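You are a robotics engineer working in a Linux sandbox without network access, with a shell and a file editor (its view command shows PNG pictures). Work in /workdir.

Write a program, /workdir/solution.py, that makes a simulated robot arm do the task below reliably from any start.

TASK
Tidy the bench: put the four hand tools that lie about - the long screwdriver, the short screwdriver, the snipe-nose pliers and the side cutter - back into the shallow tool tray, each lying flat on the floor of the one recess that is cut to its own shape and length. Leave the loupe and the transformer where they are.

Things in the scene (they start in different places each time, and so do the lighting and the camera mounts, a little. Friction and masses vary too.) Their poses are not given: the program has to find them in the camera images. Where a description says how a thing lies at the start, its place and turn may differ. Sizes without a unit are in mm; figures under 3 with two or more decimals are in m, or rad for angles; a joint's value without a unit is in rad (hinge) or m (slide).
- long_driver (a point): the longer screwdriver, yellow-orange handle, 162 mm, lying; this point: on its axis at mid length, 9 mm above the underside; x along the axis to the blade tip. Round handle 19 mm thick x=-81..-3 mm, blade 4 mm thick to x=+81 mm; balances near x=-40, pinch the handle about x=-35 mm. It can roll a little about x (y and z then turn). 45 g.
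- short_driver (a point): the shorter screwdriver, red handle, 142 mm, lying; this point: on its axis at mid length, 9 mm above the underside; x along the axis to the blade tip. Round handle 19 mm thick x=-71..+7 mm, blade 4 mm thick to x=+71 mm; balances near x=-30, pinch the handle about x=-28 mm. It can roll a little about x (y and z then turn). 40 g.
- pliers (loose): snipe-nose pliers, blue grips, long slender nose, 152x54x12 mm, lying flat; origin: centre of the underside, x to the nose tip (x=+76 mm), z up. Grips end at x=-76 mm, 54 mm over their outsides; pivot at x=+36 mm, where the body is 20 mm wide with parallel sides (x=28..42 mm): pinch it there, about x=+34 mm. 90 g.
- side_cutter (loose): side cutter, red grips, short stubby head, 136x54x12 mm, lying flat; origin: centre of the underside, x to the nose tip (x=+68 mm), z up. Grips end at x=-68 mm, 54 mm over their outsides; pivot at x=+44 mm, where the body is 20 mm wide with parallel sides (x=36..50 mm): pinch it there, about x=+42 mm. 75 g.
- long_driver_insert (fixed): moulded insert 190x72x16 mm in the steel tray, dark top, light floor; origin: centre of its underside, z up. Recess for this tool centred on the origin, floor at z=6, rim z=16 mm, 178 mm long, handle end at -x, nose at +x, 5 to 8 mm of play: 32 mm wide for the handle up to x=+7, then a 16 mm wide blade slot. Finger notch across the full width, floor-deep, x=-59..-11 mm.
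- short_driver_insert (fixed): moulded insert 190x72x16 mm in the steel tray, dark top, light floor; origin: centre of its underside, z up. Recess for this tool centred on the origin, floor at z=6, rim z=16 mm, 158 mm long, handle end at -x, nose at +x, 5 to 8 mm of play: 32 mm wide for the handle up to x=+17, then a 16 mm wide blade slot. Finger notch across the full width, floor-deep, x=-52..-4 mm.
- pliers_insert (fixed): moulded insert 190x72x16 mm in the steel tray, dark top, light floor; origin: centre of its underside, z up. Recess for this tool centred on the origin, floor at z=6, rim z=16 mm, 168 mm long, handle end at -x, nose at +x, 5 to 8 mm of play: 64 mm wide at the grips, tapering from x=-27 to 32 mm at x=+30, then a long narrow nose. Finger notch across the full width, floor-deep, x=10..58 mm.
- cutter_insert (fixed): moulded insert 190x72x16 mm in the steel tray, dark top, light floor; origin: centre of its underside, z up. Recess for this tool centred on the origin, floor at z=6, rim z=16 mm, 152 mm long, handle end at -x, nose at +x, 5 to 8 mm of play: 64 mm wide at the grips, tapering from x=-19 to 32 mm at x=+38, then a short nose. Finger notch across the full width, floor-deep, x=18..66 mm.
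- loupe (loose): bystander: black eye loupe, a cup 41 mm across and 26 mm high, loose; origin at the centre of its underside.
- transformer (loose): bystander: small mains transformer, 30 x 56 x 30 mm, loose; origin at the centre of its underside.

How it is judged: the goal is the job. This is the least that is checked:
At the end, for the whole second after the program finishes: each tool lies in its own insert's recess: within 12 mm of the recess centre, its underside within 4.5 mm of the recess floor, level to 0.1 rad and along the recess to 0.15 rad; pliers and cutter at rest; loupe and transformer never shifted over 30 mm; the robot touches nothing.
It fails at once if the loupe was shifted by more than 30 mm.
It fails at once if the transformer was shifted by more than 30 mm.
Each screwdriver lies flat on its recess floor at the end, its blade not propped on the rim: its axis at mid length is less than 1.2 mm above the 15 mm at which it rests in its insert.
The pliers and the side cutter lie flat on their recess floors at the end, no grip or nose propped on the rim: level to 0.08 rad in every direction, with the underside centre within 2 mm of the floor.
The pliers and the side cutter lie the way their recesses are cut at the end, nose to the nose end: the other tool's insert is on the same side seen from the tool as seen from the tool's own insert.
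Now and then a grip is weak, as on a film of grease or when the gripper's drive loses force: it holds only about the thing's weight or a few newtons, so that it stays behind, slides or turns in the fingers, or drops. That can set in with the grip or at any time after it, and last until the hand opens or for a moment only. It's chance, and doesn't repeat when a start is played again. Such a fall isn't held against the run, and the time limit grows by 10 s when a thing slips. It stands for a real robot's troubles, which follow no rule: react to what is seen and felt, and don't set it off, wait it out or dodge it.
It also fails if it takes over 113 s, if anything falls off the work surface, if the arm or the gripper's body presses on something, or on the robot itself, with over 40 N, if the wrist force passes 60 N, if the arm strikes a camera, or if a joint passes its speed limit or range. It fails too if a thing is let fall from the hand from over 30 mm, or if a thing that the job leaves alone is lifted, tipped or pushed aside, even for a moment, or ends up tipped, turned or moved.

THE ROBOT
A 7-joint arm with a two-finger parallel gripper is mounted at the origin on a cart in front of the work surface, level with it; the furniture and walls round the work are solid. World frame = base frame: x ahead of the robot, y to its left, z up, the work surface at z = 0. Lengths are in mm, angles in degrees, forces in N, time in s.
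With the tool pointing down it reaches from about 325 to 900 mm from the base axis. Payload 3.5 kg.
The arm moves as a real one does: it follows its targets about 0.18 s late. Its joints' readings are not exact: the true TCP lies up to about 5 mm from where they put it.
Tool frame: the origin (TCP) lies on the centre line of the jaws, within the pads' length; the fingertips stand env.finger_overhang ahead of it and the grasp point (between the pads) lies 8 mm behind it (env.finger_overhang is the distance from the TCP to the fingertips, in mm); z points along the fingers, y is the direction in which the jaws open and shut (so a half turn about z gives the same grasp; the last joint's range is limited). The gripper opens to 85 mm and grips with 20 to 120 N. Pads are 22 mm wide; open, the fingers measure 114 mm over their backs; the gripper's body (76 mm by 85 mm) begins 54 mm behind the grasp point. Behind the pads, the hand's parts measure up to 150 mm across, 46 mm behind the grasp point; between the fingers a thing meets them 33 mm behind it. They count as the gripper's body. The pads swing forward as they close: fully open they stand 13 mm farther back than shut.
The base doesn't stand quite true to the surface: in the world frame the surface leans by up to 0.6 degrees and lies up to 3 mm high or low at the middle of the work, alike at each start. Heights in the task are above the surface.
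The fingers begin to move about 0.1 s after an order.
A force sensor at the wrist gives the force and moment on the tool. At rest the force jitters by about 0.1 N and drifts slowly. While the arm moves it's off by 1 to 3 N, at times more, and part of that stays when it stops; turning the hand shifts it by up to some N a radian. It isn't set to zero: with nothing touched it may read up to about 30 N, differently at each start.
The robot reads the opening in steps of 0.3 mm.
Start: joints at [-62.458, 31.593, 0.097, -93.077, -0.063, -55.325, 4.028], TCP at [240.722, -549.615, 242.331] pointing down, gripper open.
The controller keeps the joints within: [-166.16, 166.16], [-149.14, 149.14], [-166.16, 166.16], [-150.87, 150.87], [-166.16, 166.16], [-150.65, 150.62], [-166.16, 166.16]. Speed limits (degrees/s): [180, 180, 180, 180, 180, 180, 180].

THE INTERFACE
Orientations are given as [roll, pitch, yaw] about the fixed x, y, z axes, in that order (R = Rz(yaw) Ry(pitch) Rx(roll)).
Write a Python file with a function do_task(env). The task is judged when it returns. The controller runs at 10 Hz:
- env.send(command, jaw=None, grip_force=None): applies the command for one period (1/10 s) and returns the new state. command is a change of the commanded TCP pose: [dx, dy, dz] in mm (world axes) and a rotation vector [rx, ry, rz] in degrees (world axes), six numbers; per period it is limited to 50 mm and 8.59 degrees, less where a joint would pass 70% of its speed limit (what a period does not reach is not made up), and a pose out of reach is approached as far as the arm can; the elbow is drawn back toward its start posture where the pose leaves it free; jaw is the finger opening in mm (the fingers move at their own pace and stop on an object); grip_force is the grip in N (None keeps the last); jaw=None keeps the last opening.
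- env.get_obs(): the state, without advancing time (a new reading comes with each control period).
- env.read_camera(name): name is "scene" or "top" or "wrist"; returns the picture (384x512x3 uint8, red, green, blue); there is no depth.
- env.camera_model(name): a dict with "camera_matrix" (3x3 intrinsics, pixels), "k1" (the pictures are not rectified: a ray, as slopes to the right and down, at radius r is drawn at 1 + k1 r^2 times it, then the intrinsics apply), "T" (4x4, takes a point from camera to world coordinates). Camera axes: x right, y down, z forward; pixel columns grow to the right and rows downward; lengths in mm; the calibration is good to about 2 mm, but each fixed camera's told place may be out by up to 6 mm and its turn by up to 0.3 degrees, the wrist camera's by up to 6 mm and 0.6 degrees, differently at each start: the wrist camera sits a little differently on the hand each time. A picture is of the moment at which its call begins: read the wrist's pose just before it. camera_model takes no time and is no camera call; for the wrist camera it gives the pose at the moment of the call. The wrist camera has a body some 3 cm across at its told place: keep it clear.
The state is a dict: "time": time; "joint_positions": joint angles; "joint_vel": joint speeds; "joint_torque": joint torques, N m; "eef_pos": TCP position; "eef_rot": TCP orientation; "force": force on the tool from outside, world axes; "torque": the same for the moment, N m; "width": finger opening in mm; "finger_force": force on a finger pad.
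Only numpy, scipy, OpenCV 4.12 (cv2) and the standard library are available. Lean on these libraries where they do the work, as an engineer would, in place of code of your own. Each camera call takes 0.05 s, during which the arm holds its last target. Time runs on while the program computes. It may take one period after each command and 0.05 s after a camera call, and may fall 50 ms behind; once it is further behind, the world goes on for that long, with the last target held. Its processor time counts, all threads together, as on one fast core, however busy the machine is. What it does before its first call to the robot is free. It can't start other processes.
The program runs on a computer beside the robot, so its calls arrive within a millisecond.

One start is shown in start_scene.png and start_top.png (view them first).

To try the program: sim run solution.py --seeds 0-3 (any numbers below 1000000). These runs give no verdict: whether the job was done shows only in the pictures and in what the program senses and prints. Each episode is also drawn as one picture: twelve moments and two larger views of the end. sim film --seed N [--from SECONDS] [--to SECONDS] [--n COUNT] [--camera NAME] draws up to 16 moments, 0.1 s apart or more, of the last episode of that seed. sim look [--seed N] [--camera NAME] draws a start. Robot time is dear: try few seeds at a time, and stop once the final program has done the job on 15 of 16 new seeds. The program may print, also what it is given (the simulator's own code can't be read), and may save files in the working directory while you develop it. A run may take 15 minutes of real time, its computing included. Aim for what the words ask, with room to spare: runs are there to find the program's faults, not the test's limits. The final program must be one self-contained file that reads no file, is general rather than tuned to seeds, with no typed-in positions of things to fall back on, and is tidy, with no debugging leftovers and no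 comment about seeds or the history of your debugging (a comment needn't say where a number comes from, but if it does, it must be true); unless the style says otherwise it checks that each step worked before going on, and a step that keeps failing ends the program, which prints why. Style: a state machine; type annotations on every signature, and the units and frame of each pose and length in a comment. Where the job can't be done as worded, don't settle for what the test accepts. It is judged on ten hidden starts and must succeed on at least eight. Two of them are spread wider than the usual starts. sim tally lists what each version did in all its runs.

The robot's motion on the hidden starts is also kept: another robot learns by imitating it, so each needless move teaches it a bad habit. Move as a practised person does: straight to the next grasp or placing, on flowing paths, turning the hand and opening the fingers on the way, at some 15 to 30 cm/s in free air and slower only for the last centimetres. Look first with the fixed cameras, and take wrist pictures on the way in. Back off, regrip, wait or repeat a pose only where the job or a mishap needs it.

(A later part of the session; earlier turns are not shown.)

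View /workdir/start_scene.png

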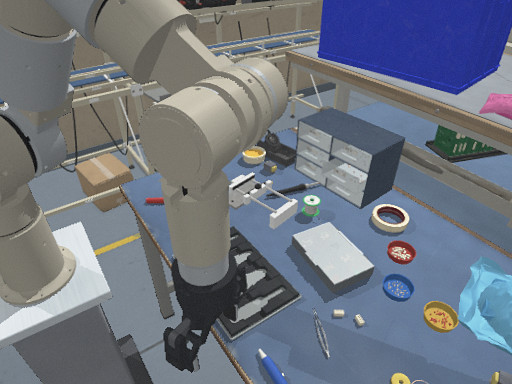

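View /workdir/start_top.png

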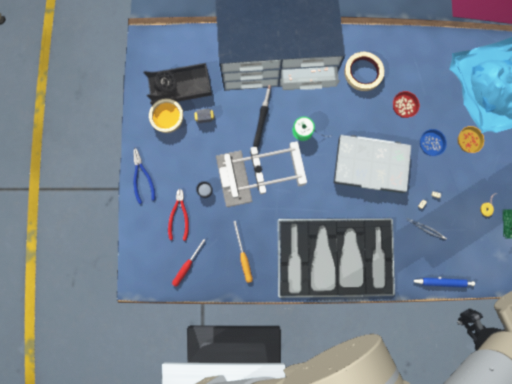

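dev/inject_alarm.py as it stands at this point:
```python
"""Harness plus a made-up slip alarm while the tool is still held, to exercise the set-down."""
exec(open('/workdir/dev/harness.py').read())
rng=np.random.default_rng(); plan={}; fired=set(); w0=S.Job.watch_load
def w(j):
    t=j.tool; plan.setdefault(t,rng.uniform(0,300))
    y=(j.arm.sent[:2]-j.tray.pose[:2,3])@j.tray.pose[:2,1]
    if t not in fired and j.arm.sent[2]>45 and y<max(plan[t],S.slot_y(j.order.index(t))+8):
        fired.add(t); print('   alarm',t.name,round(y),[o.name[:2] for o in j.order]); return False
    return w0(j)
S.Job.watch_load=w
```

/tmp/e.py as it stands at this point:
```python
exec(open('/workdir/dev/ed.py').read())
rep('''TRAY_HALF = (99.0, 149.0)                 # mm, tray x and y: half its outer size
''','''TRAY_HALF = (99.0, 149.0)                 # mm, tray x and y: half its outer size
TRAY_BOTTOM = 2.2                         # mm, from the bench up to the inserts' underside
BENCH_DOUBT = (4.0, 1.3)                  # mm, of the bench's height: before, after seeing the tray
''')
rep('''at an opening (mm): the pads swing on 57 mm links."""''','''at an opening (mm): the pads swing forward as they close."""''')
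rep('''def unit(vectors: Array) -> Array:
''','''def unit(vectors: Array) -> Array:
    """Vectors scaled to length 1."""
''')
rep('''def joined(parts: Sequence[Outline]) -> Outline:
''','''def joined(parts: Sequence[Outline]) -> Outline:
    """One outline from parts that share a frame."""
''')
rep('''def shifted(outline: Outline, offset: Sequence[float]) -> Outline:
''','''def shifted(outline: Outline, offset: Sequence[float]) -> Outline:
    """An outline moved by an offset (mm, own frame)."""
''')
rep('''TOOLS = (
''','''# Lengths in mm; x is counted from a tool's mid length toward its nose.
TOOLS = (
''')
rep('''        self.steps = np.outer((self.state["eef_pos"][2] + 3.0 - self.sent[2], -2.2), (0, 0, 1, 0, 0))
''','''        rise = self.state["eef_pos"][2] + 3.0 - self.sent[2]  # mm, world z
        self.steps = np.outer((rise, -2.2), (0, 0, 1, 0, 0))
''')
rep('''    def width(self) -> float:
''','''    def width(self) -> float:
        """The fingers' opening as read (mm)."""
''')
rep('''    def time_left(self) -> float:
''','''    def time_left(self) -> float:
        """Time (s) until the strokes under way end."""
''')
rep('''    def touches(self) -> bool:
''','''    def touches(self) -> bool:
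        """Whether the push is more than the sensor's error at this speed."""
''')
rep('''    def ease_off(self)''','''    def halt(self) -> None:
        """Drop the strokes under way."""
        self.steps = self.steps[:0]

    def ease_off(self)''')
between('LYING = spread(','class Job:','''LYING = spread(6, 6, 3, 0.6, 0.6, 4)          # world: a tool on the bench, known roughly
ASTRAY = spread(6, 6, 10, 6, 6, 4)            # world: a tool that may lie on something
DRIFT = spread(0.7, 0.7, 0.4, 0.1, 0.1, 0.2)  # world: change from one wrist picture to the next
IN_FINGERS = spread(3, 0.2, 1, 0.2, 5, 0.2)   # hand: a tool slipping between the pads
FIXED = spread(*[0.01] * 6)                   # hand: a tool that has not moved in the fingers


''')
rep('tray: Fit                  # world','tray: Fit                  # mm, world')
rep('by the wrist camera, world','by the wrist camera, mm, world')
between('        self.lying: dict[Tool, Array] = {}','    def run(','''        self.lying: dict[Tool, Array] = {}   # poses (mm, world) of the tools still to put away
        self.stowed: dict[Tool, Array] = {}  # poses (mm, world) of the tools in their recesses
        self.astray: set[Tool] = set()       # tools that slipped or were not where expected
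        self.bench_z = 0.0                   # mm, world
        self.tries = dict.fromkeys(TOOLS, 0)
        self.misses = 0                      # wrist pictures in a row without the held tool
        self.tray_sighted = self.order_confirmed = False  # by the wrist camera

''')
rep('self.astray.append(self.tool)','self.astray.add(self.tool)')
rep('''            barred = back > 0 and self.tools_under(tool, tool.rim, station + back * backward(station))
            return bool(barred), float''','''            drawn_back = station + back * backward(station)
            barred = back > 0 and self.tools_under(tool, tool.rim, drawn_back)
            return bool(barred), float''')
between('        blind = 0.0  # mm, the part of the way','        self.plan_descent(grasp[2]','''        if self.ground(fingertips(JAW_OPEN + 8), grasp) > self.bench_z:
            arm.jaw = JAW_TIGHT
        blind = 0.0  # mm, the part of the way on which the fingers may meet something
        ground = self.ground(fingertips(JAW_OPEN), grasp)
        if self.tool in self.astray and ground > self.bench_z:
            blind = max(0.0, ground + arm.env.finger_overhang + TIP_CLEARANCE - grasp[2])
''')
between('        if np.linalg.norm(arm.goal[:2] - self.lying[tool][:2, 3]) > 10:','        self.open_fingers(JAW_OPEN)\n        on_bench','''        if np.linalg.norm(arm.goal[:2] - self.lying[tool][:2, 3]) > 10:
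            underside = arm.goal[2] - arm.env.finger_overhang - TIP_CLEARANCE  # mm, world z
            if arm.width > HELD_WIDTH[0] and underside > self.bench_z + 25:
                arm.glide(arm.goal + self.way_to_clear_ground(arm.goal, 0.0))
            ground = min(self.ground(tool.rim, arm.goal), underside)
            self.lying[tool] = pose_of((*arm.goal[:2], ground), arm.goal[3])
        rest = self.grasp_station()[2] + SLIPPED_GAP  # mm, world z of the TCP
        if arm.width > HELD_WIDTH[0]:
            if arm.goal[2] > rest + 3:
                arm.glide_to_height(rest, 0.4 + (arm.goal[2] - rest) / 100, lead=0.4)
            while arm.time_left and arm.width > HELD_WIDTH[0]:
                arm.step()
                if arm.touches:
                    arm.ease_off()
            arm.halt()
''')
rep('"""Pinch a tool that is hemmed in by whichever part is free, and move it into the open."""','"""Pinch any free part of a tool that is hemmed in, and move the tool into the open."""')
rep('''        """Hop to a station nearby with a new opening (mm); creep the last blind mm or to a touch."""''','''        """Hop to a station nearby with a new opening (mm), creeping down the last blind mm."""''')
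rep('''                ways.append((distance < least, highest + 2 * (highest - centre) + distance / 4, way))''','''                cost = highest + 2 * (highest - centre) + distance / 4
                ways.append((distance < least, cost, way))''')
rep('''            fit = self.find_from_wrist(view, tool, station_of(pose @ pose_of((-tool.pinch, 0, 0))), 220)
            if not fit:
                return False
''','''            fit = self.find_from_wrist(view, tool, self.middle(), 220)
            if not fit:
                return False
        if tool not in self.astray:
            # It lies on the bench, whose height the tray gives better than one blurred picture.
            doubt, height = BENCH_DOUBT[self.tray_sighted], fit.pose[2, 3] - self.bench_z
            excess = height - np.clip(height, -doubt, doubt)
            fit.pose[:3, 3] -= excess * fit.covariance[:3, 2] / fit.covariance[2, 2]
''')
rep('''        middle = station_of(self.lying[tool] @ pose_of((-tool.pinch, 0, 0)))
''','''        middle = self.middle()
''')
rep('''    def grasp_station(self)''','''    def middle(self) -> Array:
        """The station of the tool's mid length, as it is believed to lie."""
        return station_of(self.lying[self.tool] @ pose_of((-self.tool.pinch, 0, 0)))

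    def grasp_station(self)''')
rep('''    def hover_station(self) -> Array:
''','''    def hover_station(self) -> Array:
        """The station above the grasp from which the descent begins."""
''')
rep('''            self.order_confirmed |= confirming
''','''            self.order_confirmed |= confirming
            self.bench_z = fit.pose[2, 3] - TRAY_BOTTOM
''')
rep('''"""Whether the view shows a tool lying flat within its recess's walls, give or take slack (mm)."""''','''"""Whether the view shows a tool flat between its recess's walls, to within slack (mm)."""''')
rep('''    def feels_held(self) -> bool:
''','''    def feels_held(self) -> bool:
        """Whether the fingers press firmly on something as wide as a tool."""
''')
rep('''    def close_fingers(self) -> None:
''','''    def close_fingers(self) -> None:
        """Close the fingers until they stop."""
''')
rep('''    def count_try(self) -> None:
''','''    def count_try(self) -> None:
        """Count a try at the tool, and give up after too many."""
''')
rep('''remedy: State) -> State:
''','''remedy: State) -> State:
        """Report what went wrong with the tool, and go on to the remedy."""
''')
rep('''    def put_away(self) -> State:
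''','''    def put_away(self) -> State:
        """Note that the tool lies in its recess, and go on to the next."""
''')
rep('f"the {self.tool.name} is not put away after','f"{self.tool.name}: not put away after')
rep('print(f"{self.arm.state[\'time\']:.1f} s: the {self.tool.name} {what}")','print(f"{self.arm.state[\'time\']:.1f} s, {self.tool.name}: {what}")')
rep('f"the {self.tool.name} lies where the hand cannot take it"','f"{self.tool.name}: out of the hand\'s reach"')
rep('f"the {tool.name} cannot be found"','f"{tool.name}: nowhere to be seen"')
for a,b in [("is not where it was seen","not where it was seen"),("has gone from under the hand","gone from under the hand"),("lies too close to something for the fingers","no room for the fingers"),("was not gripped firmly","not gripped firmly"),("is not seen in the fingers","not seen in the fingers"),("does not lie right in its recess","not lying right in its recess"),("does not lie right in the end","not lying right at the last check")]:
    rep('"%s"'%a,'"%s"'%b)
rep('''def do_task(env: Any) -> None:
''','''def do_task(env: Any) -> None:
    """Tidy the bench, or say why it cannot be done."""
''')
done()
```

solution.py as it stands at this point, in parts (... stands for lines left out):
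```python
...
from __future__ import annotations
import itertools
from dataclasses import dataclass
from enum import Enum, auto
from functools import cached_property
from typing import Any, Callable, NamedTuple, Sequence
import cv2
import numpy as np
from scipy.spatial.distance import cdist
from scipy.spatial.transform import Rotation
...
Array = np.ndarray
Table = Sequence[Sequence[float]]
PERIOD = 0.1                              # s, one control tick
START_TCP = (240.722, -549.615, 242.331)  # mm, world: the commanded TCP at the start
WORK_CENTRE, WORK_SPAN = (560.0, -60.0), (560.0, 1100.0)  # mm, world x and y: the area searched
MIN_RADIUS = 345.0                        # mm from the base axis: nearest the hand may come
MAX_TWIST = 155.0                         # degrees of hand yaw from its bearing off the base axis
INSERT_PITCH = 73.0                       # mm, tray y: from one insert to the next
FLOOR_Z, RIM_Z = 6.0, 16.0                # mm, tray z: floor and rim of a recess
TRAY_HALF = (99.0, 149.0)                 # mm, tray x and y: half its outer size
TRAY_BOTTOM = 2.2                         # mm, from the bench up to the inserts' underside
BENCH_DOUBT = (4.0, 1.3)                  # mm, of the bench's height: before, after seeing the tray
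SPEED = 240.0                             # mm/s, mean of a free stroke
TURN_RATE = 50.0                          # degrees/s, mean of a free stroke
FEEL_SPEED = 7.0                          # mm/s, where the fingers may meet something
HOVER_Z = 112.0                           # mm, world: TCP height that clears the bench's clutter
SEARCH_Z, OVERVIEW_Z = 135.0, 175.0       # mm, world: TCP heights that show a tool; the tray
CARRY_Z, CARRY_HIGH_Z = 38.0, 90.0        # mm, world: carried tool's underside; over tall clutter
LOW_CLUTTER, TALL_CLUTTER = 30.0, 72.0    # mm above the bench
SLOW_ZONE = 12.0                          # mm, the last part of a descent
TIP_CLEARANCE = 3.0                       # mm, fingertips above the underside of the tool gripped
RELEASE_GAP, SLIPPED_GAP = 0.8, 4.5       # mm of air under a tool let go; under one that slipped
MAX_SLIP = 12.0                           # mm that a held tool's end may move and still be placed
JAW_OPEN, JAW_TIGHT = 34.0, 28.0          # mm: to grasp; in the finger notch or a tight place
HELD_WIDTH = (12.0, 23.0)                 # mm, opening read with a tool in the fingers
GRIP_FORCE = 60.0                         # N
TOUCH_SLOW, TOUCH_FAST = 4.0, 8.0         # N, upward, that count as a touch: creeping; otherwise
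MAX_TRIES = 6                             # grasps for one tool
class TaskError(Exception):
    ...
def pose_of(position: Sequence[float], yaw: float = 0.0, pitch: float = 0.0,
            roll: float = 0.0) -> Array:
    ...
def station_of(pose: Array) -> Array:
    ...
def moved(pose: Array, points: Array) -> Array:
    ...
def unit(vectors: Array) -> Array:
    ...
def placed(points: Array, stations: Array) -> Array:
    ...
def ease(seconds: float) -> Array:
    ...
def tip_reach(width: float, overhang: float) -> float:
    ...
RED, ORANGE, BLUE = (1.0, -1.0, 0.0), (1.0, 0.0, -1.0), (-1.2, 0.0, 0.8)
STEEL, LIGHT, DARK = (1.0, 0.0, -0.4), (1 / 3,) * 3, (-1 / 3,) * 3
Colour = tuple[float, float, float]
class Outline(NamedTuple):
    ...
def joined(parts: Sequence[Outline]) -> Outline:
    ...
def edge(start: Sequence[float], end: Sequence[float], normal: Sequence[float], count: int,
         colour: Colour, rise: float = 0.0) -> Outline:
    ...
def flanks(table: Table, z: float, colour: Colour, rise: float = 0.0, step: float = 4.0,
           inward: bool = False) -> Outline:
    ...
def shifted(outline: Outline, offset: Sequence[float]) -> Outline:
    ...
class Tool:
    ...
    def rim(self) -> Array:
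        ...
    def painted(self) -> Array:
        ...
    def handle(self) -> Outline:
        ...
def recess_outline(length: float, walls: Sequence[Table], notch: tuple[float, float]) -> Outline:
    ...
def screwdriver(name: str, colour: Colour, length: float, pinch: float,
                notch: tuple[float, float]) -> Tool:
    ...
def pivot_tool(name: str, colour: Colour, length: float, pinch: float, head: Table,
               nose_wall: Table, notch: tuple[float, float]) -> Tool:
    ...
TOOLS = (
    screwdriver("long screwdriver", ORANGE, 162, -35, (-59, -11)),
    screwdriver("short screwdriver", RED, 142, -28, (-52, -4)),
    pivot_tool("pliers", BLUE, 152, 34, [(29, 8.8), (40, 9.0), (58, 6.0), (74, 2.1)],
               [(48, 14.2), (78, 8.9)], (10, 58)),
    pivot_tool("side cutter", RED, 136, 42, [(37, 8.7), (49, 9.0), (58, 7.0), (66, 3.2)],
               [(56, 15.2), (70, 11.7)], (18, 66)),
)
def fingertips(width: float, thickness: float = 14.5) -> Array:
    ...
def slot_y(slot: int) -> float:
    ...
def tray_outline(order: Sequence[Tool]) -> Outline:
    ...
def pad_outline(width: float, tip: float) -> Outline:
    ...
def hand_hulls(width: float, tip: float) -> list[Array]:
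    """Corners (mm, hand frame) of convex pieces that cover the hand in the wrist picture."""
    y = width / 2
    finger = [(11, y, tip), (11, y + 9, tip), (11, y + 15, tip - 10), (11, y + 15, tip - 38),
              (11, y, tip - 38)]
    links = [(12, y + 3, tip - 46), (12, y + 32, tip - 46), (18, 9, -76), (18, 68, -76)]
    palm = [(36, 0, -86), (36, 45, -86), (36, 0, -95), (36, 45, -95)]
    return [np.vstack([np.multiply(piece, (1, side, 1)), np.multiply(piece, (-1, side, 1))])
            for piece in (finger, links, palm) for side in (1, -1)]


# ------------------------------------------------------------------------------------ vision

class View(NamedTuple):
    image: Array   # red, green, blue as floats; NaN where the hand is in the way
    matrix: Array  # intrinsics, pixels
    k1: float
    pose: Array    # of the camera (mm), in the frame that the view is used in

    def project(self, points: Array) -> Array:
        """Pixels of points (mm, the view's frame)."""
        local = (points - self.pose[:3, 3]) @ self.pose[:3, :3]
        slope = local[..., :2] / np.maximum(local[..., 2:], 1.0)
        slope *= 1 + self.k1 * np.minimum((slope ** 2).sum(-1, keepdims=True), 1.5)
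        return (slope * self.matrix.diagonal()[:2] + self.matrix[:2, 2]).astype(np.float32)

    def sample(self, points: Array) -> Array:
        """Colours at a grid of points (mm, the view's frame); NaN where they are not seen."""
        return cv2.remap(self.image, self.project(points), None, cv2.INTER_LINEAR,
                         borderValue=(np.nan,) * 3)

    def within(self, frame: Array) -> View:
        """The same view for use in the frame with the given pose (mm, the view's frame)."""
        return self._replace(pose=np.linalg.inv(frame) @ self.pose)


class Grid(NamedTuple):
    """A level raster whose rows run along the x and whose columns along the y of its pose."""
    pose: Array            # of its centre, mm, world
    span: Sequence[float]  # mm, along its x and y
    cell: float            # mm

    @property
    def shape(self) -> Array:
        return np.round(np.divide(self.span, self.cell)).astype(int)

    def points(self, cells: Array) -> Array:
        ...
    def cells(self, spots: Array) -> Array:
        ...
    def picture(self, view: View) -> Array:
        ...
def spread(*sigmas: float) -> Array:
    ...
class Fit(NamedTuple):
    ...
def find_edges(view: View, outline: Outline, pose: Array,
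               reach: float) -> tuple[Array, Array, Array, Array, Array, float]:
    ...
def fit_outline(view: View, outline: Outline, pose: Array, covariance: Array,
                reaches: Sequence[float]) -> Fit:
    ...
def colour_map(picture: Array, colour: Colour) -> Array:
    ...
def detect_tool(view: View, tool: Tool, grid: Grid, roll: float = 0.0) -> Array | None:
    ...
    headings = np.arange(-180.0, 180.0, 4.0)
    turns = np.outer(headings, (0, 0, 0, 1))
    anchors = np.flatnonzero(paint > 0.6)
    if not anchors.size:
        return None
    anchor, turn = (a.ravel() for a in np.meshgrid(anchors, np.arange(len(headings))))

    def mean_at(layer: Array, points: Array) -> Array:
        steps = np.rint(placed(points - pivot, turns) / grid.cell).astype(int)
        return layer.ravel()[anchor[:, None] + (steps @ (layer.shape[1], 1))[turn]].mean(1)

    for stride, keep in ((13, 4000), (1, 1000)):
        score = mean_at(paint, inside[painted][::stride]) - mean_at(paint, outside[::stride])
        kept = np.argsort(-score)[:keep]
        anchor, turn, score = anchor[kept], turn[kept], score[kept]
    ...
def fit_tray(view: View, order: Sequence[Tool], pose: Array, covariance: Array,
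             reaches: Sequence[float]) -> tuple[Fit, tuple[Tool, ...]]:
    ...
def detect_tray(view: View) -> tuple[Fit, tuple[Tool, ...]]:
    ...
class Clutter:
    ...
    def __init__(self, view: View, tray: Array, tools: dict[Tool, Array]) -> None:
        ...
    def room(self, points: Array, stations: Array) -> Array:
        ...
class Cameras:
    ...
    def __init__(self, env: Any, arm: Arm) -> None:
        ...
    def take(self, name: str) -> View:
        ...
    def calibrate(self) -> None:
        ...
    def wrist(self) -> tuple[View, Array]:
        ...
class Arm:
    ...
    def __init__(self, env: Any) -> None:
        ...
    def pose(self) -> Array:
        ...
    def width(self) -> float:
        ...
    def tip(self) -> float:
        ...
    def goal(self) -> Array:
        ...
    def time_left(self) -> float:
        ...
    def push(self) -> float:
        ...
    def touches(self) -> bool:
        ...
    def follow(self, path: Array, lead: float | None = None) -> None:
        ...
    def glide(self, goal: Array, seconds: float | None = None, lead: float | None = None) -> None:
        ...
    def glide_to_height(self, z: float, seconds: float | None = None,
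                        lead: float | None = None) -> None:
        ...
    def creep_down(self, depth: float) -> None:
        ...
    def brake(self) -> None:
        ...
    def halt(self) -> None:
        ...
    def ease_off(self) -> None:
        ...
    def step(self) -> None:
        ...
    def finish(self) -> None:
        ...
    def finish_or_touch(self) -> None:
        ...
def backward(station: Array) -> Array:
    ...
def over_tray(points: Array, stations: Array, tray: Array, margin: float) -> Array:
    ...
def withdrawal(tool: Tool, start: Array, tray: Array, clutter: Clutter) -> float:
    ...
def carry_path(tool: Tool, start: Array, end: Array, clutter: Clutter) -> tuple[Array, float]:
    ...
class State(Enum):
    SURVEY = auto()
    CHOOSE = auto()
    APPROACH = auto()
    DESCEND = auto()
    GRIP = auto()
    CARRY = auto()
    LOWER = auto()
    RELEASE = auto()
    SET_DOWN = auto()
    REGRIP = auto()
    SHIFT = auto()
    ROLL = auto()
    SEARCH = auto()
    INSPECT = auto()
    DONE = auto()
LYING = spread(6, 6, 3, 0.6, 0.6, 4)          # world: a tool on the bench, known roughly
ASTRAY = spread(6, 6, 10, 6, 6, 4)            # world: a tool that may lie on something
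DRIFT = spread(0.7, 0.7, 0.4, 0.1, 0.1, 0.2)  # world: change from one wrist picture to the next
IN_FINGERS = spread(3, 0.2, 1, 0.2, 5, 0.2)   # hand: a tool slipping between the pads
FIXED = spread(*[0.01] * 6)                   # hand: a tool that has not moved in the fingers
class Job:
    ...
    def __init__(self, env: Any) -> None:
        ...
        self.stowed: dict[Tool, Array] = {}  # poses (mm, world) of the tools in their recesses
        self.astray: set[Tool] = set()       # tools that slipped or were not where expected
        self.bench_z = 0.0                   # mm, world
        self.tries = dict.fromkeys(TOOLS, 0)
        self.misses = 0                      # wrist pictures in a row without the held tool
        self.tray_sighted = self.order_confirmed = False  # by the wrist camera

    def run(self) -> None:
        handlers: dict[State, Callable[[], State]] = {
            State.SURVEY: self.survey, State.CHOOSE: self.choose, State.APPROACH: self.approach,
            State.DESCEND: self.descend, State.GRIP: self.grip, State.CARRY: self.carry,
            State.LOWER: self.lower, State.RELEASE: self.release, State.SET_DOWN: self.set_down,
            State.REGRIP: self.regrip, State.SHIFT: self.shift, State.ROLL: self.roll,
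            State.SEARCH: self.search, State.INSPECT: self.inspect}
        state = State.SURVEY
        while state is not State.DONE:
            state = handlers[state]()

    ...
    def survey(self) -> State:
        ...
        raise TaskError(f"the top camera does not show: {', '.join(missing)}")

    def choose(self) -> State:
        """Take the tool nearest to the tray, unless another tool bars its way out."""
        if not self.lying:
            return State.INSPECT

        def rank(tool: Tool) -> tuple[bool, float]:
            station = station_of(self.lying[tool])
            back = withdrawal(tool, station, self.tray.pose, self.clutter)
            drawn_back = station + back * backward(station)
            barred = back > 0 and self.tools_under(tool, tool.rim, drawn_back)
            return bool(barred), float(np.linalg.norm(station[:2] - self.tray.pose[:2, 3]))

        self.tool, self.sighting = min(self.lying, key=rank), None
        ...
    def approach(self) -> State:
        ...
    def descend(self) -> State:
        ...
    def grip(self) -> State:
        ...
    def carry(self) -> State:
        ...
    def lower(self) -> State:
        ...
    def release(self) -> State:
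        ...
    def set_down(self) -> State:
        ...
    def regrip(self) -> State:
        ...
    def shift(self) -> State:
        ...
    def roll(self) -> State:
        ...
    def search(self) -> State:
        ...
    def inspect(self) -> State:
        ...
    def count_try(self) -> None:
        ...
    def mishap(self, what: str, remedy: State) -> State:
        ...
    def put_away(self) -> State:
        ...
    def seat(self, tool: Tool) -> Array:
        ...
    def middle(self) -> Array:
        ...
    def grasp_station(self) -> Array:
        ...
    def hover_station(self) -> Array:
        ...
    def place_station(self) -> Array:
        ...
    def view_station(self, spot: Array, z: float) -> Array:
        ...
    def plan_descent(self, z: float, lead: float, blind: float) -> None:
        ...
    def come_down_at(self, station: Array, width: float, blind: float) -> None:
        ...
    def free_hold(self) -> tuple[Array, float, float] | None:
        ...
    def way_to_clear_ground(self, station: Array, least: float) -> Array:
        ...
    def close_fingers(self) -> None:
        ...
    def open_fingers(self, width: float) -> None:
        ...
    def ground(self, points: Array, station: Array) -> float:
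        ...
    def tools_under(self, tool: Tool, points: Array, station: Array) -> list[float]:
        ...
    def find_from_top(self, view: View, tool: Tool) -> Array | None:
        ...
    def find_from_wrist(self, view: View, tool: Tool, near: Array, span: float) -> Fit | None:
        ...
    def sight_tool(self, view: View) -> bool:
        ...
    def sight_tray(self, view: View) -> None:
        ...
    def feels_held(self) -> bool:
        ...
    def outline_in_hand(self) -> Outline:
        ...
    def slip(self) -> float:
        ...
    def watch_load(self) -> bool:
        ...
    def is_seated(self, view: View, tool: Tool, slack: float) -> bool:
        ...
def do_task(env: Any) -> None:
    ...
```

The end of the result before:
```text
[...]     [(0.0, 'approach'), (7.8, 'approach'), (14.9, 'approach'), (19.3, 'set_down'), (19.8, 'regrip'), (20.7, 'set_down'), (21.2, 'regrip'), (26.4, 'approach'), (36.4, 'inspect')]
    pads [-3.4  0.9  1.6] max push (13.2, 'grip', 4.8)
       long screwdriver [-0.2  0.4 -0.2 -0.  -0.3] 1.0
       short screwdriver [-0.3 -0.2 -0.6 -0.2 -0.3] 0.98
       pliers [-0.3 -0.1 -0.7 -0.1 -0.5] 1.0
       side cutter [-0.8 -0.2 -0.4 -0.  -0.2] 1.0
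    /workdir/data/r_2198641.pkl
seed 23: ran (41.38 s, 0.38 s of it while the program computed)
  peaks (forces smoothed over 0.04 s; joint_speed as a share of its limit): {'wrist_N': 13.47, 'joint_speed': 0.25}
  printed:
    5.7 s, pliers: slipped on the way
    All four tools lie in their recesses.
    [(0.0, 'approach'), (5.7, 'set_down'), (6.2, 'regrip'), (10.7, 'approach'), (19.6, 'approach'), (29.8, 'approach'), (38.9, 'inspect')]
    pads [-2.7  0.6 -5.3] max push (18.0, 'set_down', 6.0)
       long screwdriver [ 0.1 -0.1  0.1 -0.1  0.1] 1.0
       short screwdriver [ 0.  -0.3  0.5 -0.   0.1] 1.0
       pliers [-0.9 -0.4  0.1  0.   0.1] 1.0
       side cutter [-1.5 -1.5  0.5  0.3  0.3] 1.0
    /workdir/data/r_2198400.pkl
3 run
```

```bash
cd /workdir && python3 dev/show.py data/r_2198641.pkl tf 18.4 22.6; echo; python3 dev/show.py data/r_2198400.pkl t 4.4 7.2; ls -t pics | head -5
```

```text
19.13 grip side  grip [-0.4 -0.  14.5 -0.   0.4] 0.85 0.14 z=15
19.78 regrip side  regrip [585.2 143.8   0.5 -11.4  -0.5] 0.94 0.35 z=14
20.53 grip side  grip [-0.3  0.  14.1 -0.1  0.4] 0.85 0.14 z=15
21.18 regrip side  regrip [584.8 144.    0.6 -11.3  -0.5] 0.94 0.35 z=15
21.93 grip side  grip [-0.  -0.  13.8 -0.1  0.4] 0.85 0.14 z=14
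22.08 carry side  watch_load [-0.  -0.  13.8 -0.1  0.4] 0.85 0.14 z=15
22.08 carry side  watch_load [ 0.  -0.  13.7 -0.1 -0.4] 0.86 0.15 z=15
22.33 carry side  watch_load [-0.  -0.  13.8 -0.1  0.4] 0.92 0.14 z=21
22.33 carry side  watch_load [-0.4 -0.  13.8 -0.1  0.8] 0.92 0.14 z=21
22.58 carry side  watch_load [-0.  -0.  13.8 -0.1  0.4] 0.85 0.14 z=37
22.58 carry side  watch_load [-0.4 -0.  13.9 -0.1  2.1] 0.85 0.14 z=37
18.43 descend [-0.   0.1 -2.6 -0. ] [586.1 143.5  25.5] F-0.0 w34.0 ff0
18.53 descend [-0.   0.  -2.4 -0. ] [586.2 143.5  21.9] F0.3 w34.0 ff0
18.63 descend [-0.   0.  -1.7 -0. ] [586.2 143.7  19.1] F-0.4 w34.0 ff0
18.73 descend [ 0.   0.  -0.7  0. ] [586.2 143.7  16.9] F0.1 w34.0 ff0
18.83 grip [0. 0. 0. 0.] [586.1 143.7  15.4] F0.2 w34.0 ff0
18.93 grip [0. 0. 0. 0.] [586.1 143.7  14.9] F-0.1 w20.6 ff0
19.03 grip [0. 0. 0. 0.] [586.5 143.7  15. ] F9.7 w16.0 ff59
19.13 grip [0. 0. 0. 0.] [586.5 143.7  15. ] F4.7 w16.0 ff59
19.28 carry [0.  0.  2.8 0. ] [586.1 143.6  14.1] F0.1 w18.6 ff5
19.38 set_down [ 0.   0.  -3.2  0. ] [585.8 143.6  14.9] F-0.6 w18.6 ff3
19.48 set_down [0. 0. 0. 0.] [586.1 143.7  15.3] F0.4 w18.6 ff3
19.58 set_down [0. 0. 0. 0.] [585.9 143.7  14.9] F0.2 w18.6 ff3
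19.68 set_down [0. 0. 0. 0.] [586.  143.7  14.5] F0.2 w31.7 ff0
19.78 set_down [0. 0. 0. 0.] [586.  143.7  14.4] F-0.2 w34.0 ff0
19.93 descend [-0.2  0.   0.1  0. ] [585.9 143.6  14.1] F0.1 w34.0 ff0
20.03 descend [-0.4  0.1  0.2  0. ] [585.7 143.6  13.8] F0.0 w34.0 ff0
20.13 descend [-0.2  0.   0.1  0. ] [585.2 143.6  13.7] F-0.2 w34.0 ff0
20.23 grip [0. 0. 0. 0.] [585.1 143.7  14. ] F0.1 w34.0 ff0
20.33 grip [0. 0. 0. 0.] [585.2 143.8  14.3] F-0.0 w20.6 ff0
20.43 grip [0. 0. 0. 0.] [585.5 143.9  14.6] F2.3 w16.0 ff58
20.53 grip [0. 0. 0. 0.] [585.5 143.8  14.6] F2.0 w16.0 ff59
20.68 carry [0.  0.  2.8 0. ] [585.2 143.8  14.5] F-0.4 w18.0 ff14
20.78 set_down [ 0.   0.  -2.8  0. ] [585.2 143.8  15.4] F-0.6 w18.0 ff13
20.88 set_down [0. 0. 0. 0.] [585.5 143.9  15.7] F-0.4 w18.0 ff13
20.98 set_down [0. 0. 0. 0.] [585.2 143.9  15.4] F-0.0 w18.0 ff13
21.08 set_down [0. 0. 0. 0.] [585.3 143.9  15.1] F0.2 w31.2 ff0
21.18 set_down [0. 0. 0. 0.] [585.3 143.8  14.8] F0.1 w34.0 ff0
21.33 descend [-0.1  0.   0.   0. ] [585.2 143.8  14.6] F0.9 w34.0 ff0
21.43 descend [-0.2  0.1  0.1  0. ] [585.1 143.8  14.5] F0.3 w34.0 ff0
21.53 descend [-0.1  0.   0.   0. ] [584.8 143.8  14.2] F0.2 w34.0 ff0
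21.63 grip [0. 0. 0. 0.] [584.5 143.8  14. ] F0.0 w34.0 ff0
21.73 grip [0. 0. 0. 0.] [584.4 143.9  14.1] F0.1 w20.6 ff0
21.83 grip [0. 0. 0. 0.] [584.8 144.   14.5] F-0.3 w16.0 ff57
21.93 grip [0. 0. 0. 0.] [584.7 143.9  14.5] F-0.7 w16.0 ff59
22.08 carry [0.  0.  2.8 0. ] [584.6 143.9  14.5] F-0.4 w16.9 ff38
22.23 carry [0.  0.  6.9 0. ] [584.8 144.   16.7] F-0.5 w17.2 ff34
22.33 carry [0. 0. 9. 0.] [584.4 143.9  20.5] F-0.3 w17.2 ff33
22.48 carry [-1.8 -2.2  9.   0.1] [585.2 144.2  30.9] F0.1 w16.0 ff60
22.58 carry [-5.1 -6.3  6.9  0.2] [583.8 143.4  37.1] F0.1 w16.0 ff60

4.51 descend [ 0.1  0.1 -9.5 -0. ] [515.8  15.7  40.6] F-0.3 w34.0 ff0
4.61 descend [ 0.1  0.2 -5.2 -0. ] [516.6  15.9  33.2] F-1.1 w34.0 ff0
4.71 descend [ 0.1  0.1 -2.5 -0. ] [516.5  16.   26.5] F-0.2 w34.0 ff0
4.81 descend [ 0.   0.1 -2.3 -0. ] [516.6  16.2  22.1] F-0.1 w34.0 ff0
4.91 descend [ 0.   0.  -1.7  0. ] [516.9  16.3  19.4] F0.2 w34.0 ff0
5.01 descend [ 0.   0.  -0.7  0. ] [517.   16.3  17.4] F0.3 w34.0 ff0
5.11 grip [0. 0. 0. 0.] [516.9  16.3  15.9] F-0.2 w34.0 ff0
5.21 grip [0. 0. 0. 0.] [516.9  16.3  15.4] F-0.6 w20.6 ff0
5.31 grip [0. 0. 0. 0.] [517.3  16.2  15.5] F7.7 w16.0 ff58
5.41 grip [0. 0. 0. 0.] [517.3  16.2  15.5] F7.4 w16.0 ff58
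5.56 carry [0.  0.  2.8 0. ] [517.4  16.3  15.5] F3.7 w16.0 ff59
5.66 carry [0. 0. 7. 0.] [516.7  16.4  15.9] F-1.2 w18.3 ff7
5.76 set_down [ 0.   0.  -8.8  0. ] [516.5  16.2  19.7] F0.7 w15.2 ff58
5.86 set_down [0. 0. 0. 0.] [517.6  16.3  19.9] F0.1 w15.2 ff59
5.96 set_down [0. 0. 0. 0.] [517.2  16.2  18.2] F18.0 w15.2 ff61
6.06 set_down [0. 0. 0. 0.] [516.5  16.3  16.1] F-0.3 w28.6 ff0
6.16 set_down [0. 0. 0. 0.] [516.7  16.3  16. ] F0.4 w34.0 ff0
6.31 descend [ 0.1  0.  -0.2 -0.1] [517.   16.3  16. ] F0.1 w34.0 ff0
6.41 descend [ 0.3  0.1 -0.4 -0.1] [517.2  16.3  15.9] F0.4 w34.0 ff0
6.51 descend [ 0.1  0.  -0.2 -0.1] [517.4  16.4  15.6] F0.3 w34.0 ff0
6.61 grip [0. 0. 0. 0.] [517.4  16.4  15.3] F-0.2 w34.0 ff0
6.71 grip [0. 0. 0. 0.] [517.4  16.4  15.2] F0.0 w20.6 ff0
6.81 grip [0. 0. 0. 0.] [517.6  16.4  15.4] F5.4 w16.0 ff59
6.91 grip [0. 0. 0. 0.] [517.6  16.4  15.4] F4.0 w16.0 ff58
7.06 carry [0.  0.  2.7 0. ] [517.6  16.4  15.4] F2.5 w16.0 ff58
7.16 carry [ 0.  -0.   6.9  0. ] [516.4  16.5  15.8] F-1.3 w16.0 ff58
film_31_23.png
film_31_22.png
film_31_21.png
film_28_20.png
film_28_16.png
```

```bash
cd /workdir && cat > /tmp/e.py <<'E'
exec(open('/workdir/dev/ed.py').read())
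rep('''    def run(self) -> None:
''','''    def run(self) -> None:
        """Go from state to state until the job is done."""
''')
rep('''    def shape(self) -> Array:
''','''    def shape(self) -> Array:
        """Numbers of rows and columns."""
''')
rep('''    def mean_at(layer: Array, points: Array) -> Array:
''','''    def mean_at(layer: Array, points: Array) -> Array:
        """Mean of a layer under points (mm, tool frame), for each guess."""
''')
rep('''        def rank(tool: Tool) -> tuple[bool, float]:
''','''        def rank(tool: Tool) -> tuple[bool, float]:
            """Whether the tool's way out is barred, and its distance (mm) from the tray."""
''')
done()
E
python3 /tmp/e.py; cat dev/inject_edge.py; sim run dev/inject_edge.py --seeds 24 | grep -v drawn; sim run dev/inject_alarm.py --seeds 25 | grep -v drawn
```

View /workdir/pics/film_31_23.png

```text
"""Harness plus made-up faults: the fingers open in mid-carry, to exercise the recovery."""
exec(open('/workdir/dev/harness.py').read())
rng=np.random.default_rng(); plan={}; fired={}
def HOOK(j,state,jaw,force):
    if state=='carry':
        t=j.tool
        if t not in plan: plan[t]=rng.uniform(150,215)   # mm left of the tray's centre... or never reached
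        y=(j.arm.sent[:2]-j.tray.pose[:2,3])@j.tray.pose[:2,1]
        goal=S.slot_y(j.order.index(t))
        if t not in fired and j.arm.sent[2]>48 and y<max(plan[t],goal+45): fired[t]=j.arm.ticks; print('   drop',t.name,'at tray y',round(y),'slots',[o.name[:2] for o in j.order])
    if any(0<=j.arm.ticks-k<2 for k in fired.values()): return 30.,force
    return jaw,force
seed 24: ran (81.73 s, 0.48 s of it while the program computed)
  peaks (forces smoothed over 0.04 s; joint_speed as a share of its limit): {'wrist_N': 21.7, 'joint_speed': 0.22}
  printed:
       drop long screwdriver at tray y 180 slots ['pl', 'lo', 'si', 'sh']
    6.4 s, long screwdriver: slipped on the way
    11.5 s, long screwdriver: no room for the fingers
       drop pliers at tray y 171 slots ['pl', 'lo', 'si', 'sh']
    30.3 s, pliers: slipped on the way
       drop side cutter at tray y 197 slots ['pl', 'lo', 'si', 'sh']
    45.8 s, side cutter: slipped on the way
       drop short screwdriver at tray y 192 slots ['pl', 'lo', 'si', 'sh']
    61.2 s, short screwdriver: slipped on the way
    65.5 s, short screwdriver: no room for the fingers
    All four tools lie in their recesses.
    [(0.0, 'approach'), (6.4, 'set_down'), (7.1, 'search'), (7.9, 'approach'), (11.5, 'shift'), (11.5, 'roll'), (15.9, 'search'), (16.7, 'approach'), (24.0, 'approach'), (30.3, 'set_down'), (31.0, 'search'), (32.0, 'approach'), (39.2, 'approach'), (45.8, 'set_down'), (46.5, 'regrip'), (46.5, 'search'), (47.6, 'approach'), (53.5, 'approach'), (61.2, 'set_down'), (61.9, 'search'), (62.7, 'approach'), (65.5, 'shift'), (65.5, 'roll'), (70.0, 'search'), (70.8, 'approach'), (79.2, 'inspect')]
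    pads [ 3.2 -4.4  2.1] max push (24.8, 'lower', 38.4)
       long screwdriver [ 0.7  0.7 -0.1 -0.  -0. ] 1.0
       short screwdriver [ 0.7 -0.6 -0.1 -0.2 -0. ] 0.98
       pliers [-1.4 -0.  -0.2  0.3 -0.2] 1.0
       side cutter [-0.5 -0.4 -0.5  0.2 -0.2] 1.0
    /workdir/data/r_2202380.pkl
1 run
seed 25: ran (48.45 s, 0.4 s of it while the program computed)
  peaks (forces smoothed over 0.04 s; joint_speed as a share of its limit): {'wrist_N': 9.53, 'joint_speed': 0.23}
  printed:
       alarm pliers 28 ['lo', 'si', 'pl', 'sh']
    6.7 s, pliers: slipped on the way
       alarm side cutter 39 ['lo', 'si', 'pl', 'sh']
       alarm long screwdriver 273 ['lo', 'si', 'pl', 'sh']
    26.9 s, long screwdriver: slipped on the way
       alarm short screwdriver 194 ['lo', 'si', 'pl', 'sh']
    38.6 s, short screwdriver: slipped on the way
    40.9 s, short screwdriver: slipped on the way
    All four tools lie in their recesses.
    [(0.0, 'approach'), (6.7, 'set_down'), (7.5, 'search'), (8.5, 'approach'), (13.0, 'approach'), (21.2, 'approach'), (26.9, 'set_down'), (27.9, 'regrip'), (31.8, 'approach'), (38.6, 'set_down'), (39.9, 'regrip'), (40.9, 'set_down'), (41.4, 'regrip'), (46.0, 'inspect')]
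    pads [-3.9 -3.5 -0.4] max push (12.8, 'grip', 25.2)
       long screwdriver [ 0.1  0.5  1.1  0.  -0. ] 1.0
       short screwdriver [-0.1  0.1  0.4  0.1  0. ] 1.0
       pliers [ 0.2  0.1 -0.2  0.7 -0. ] 1.0
       side cutter [-0.8  0.6  0.2  0.6  0.1] 1.0
    /workdir/data/r_2204993.pkl
1 run
```

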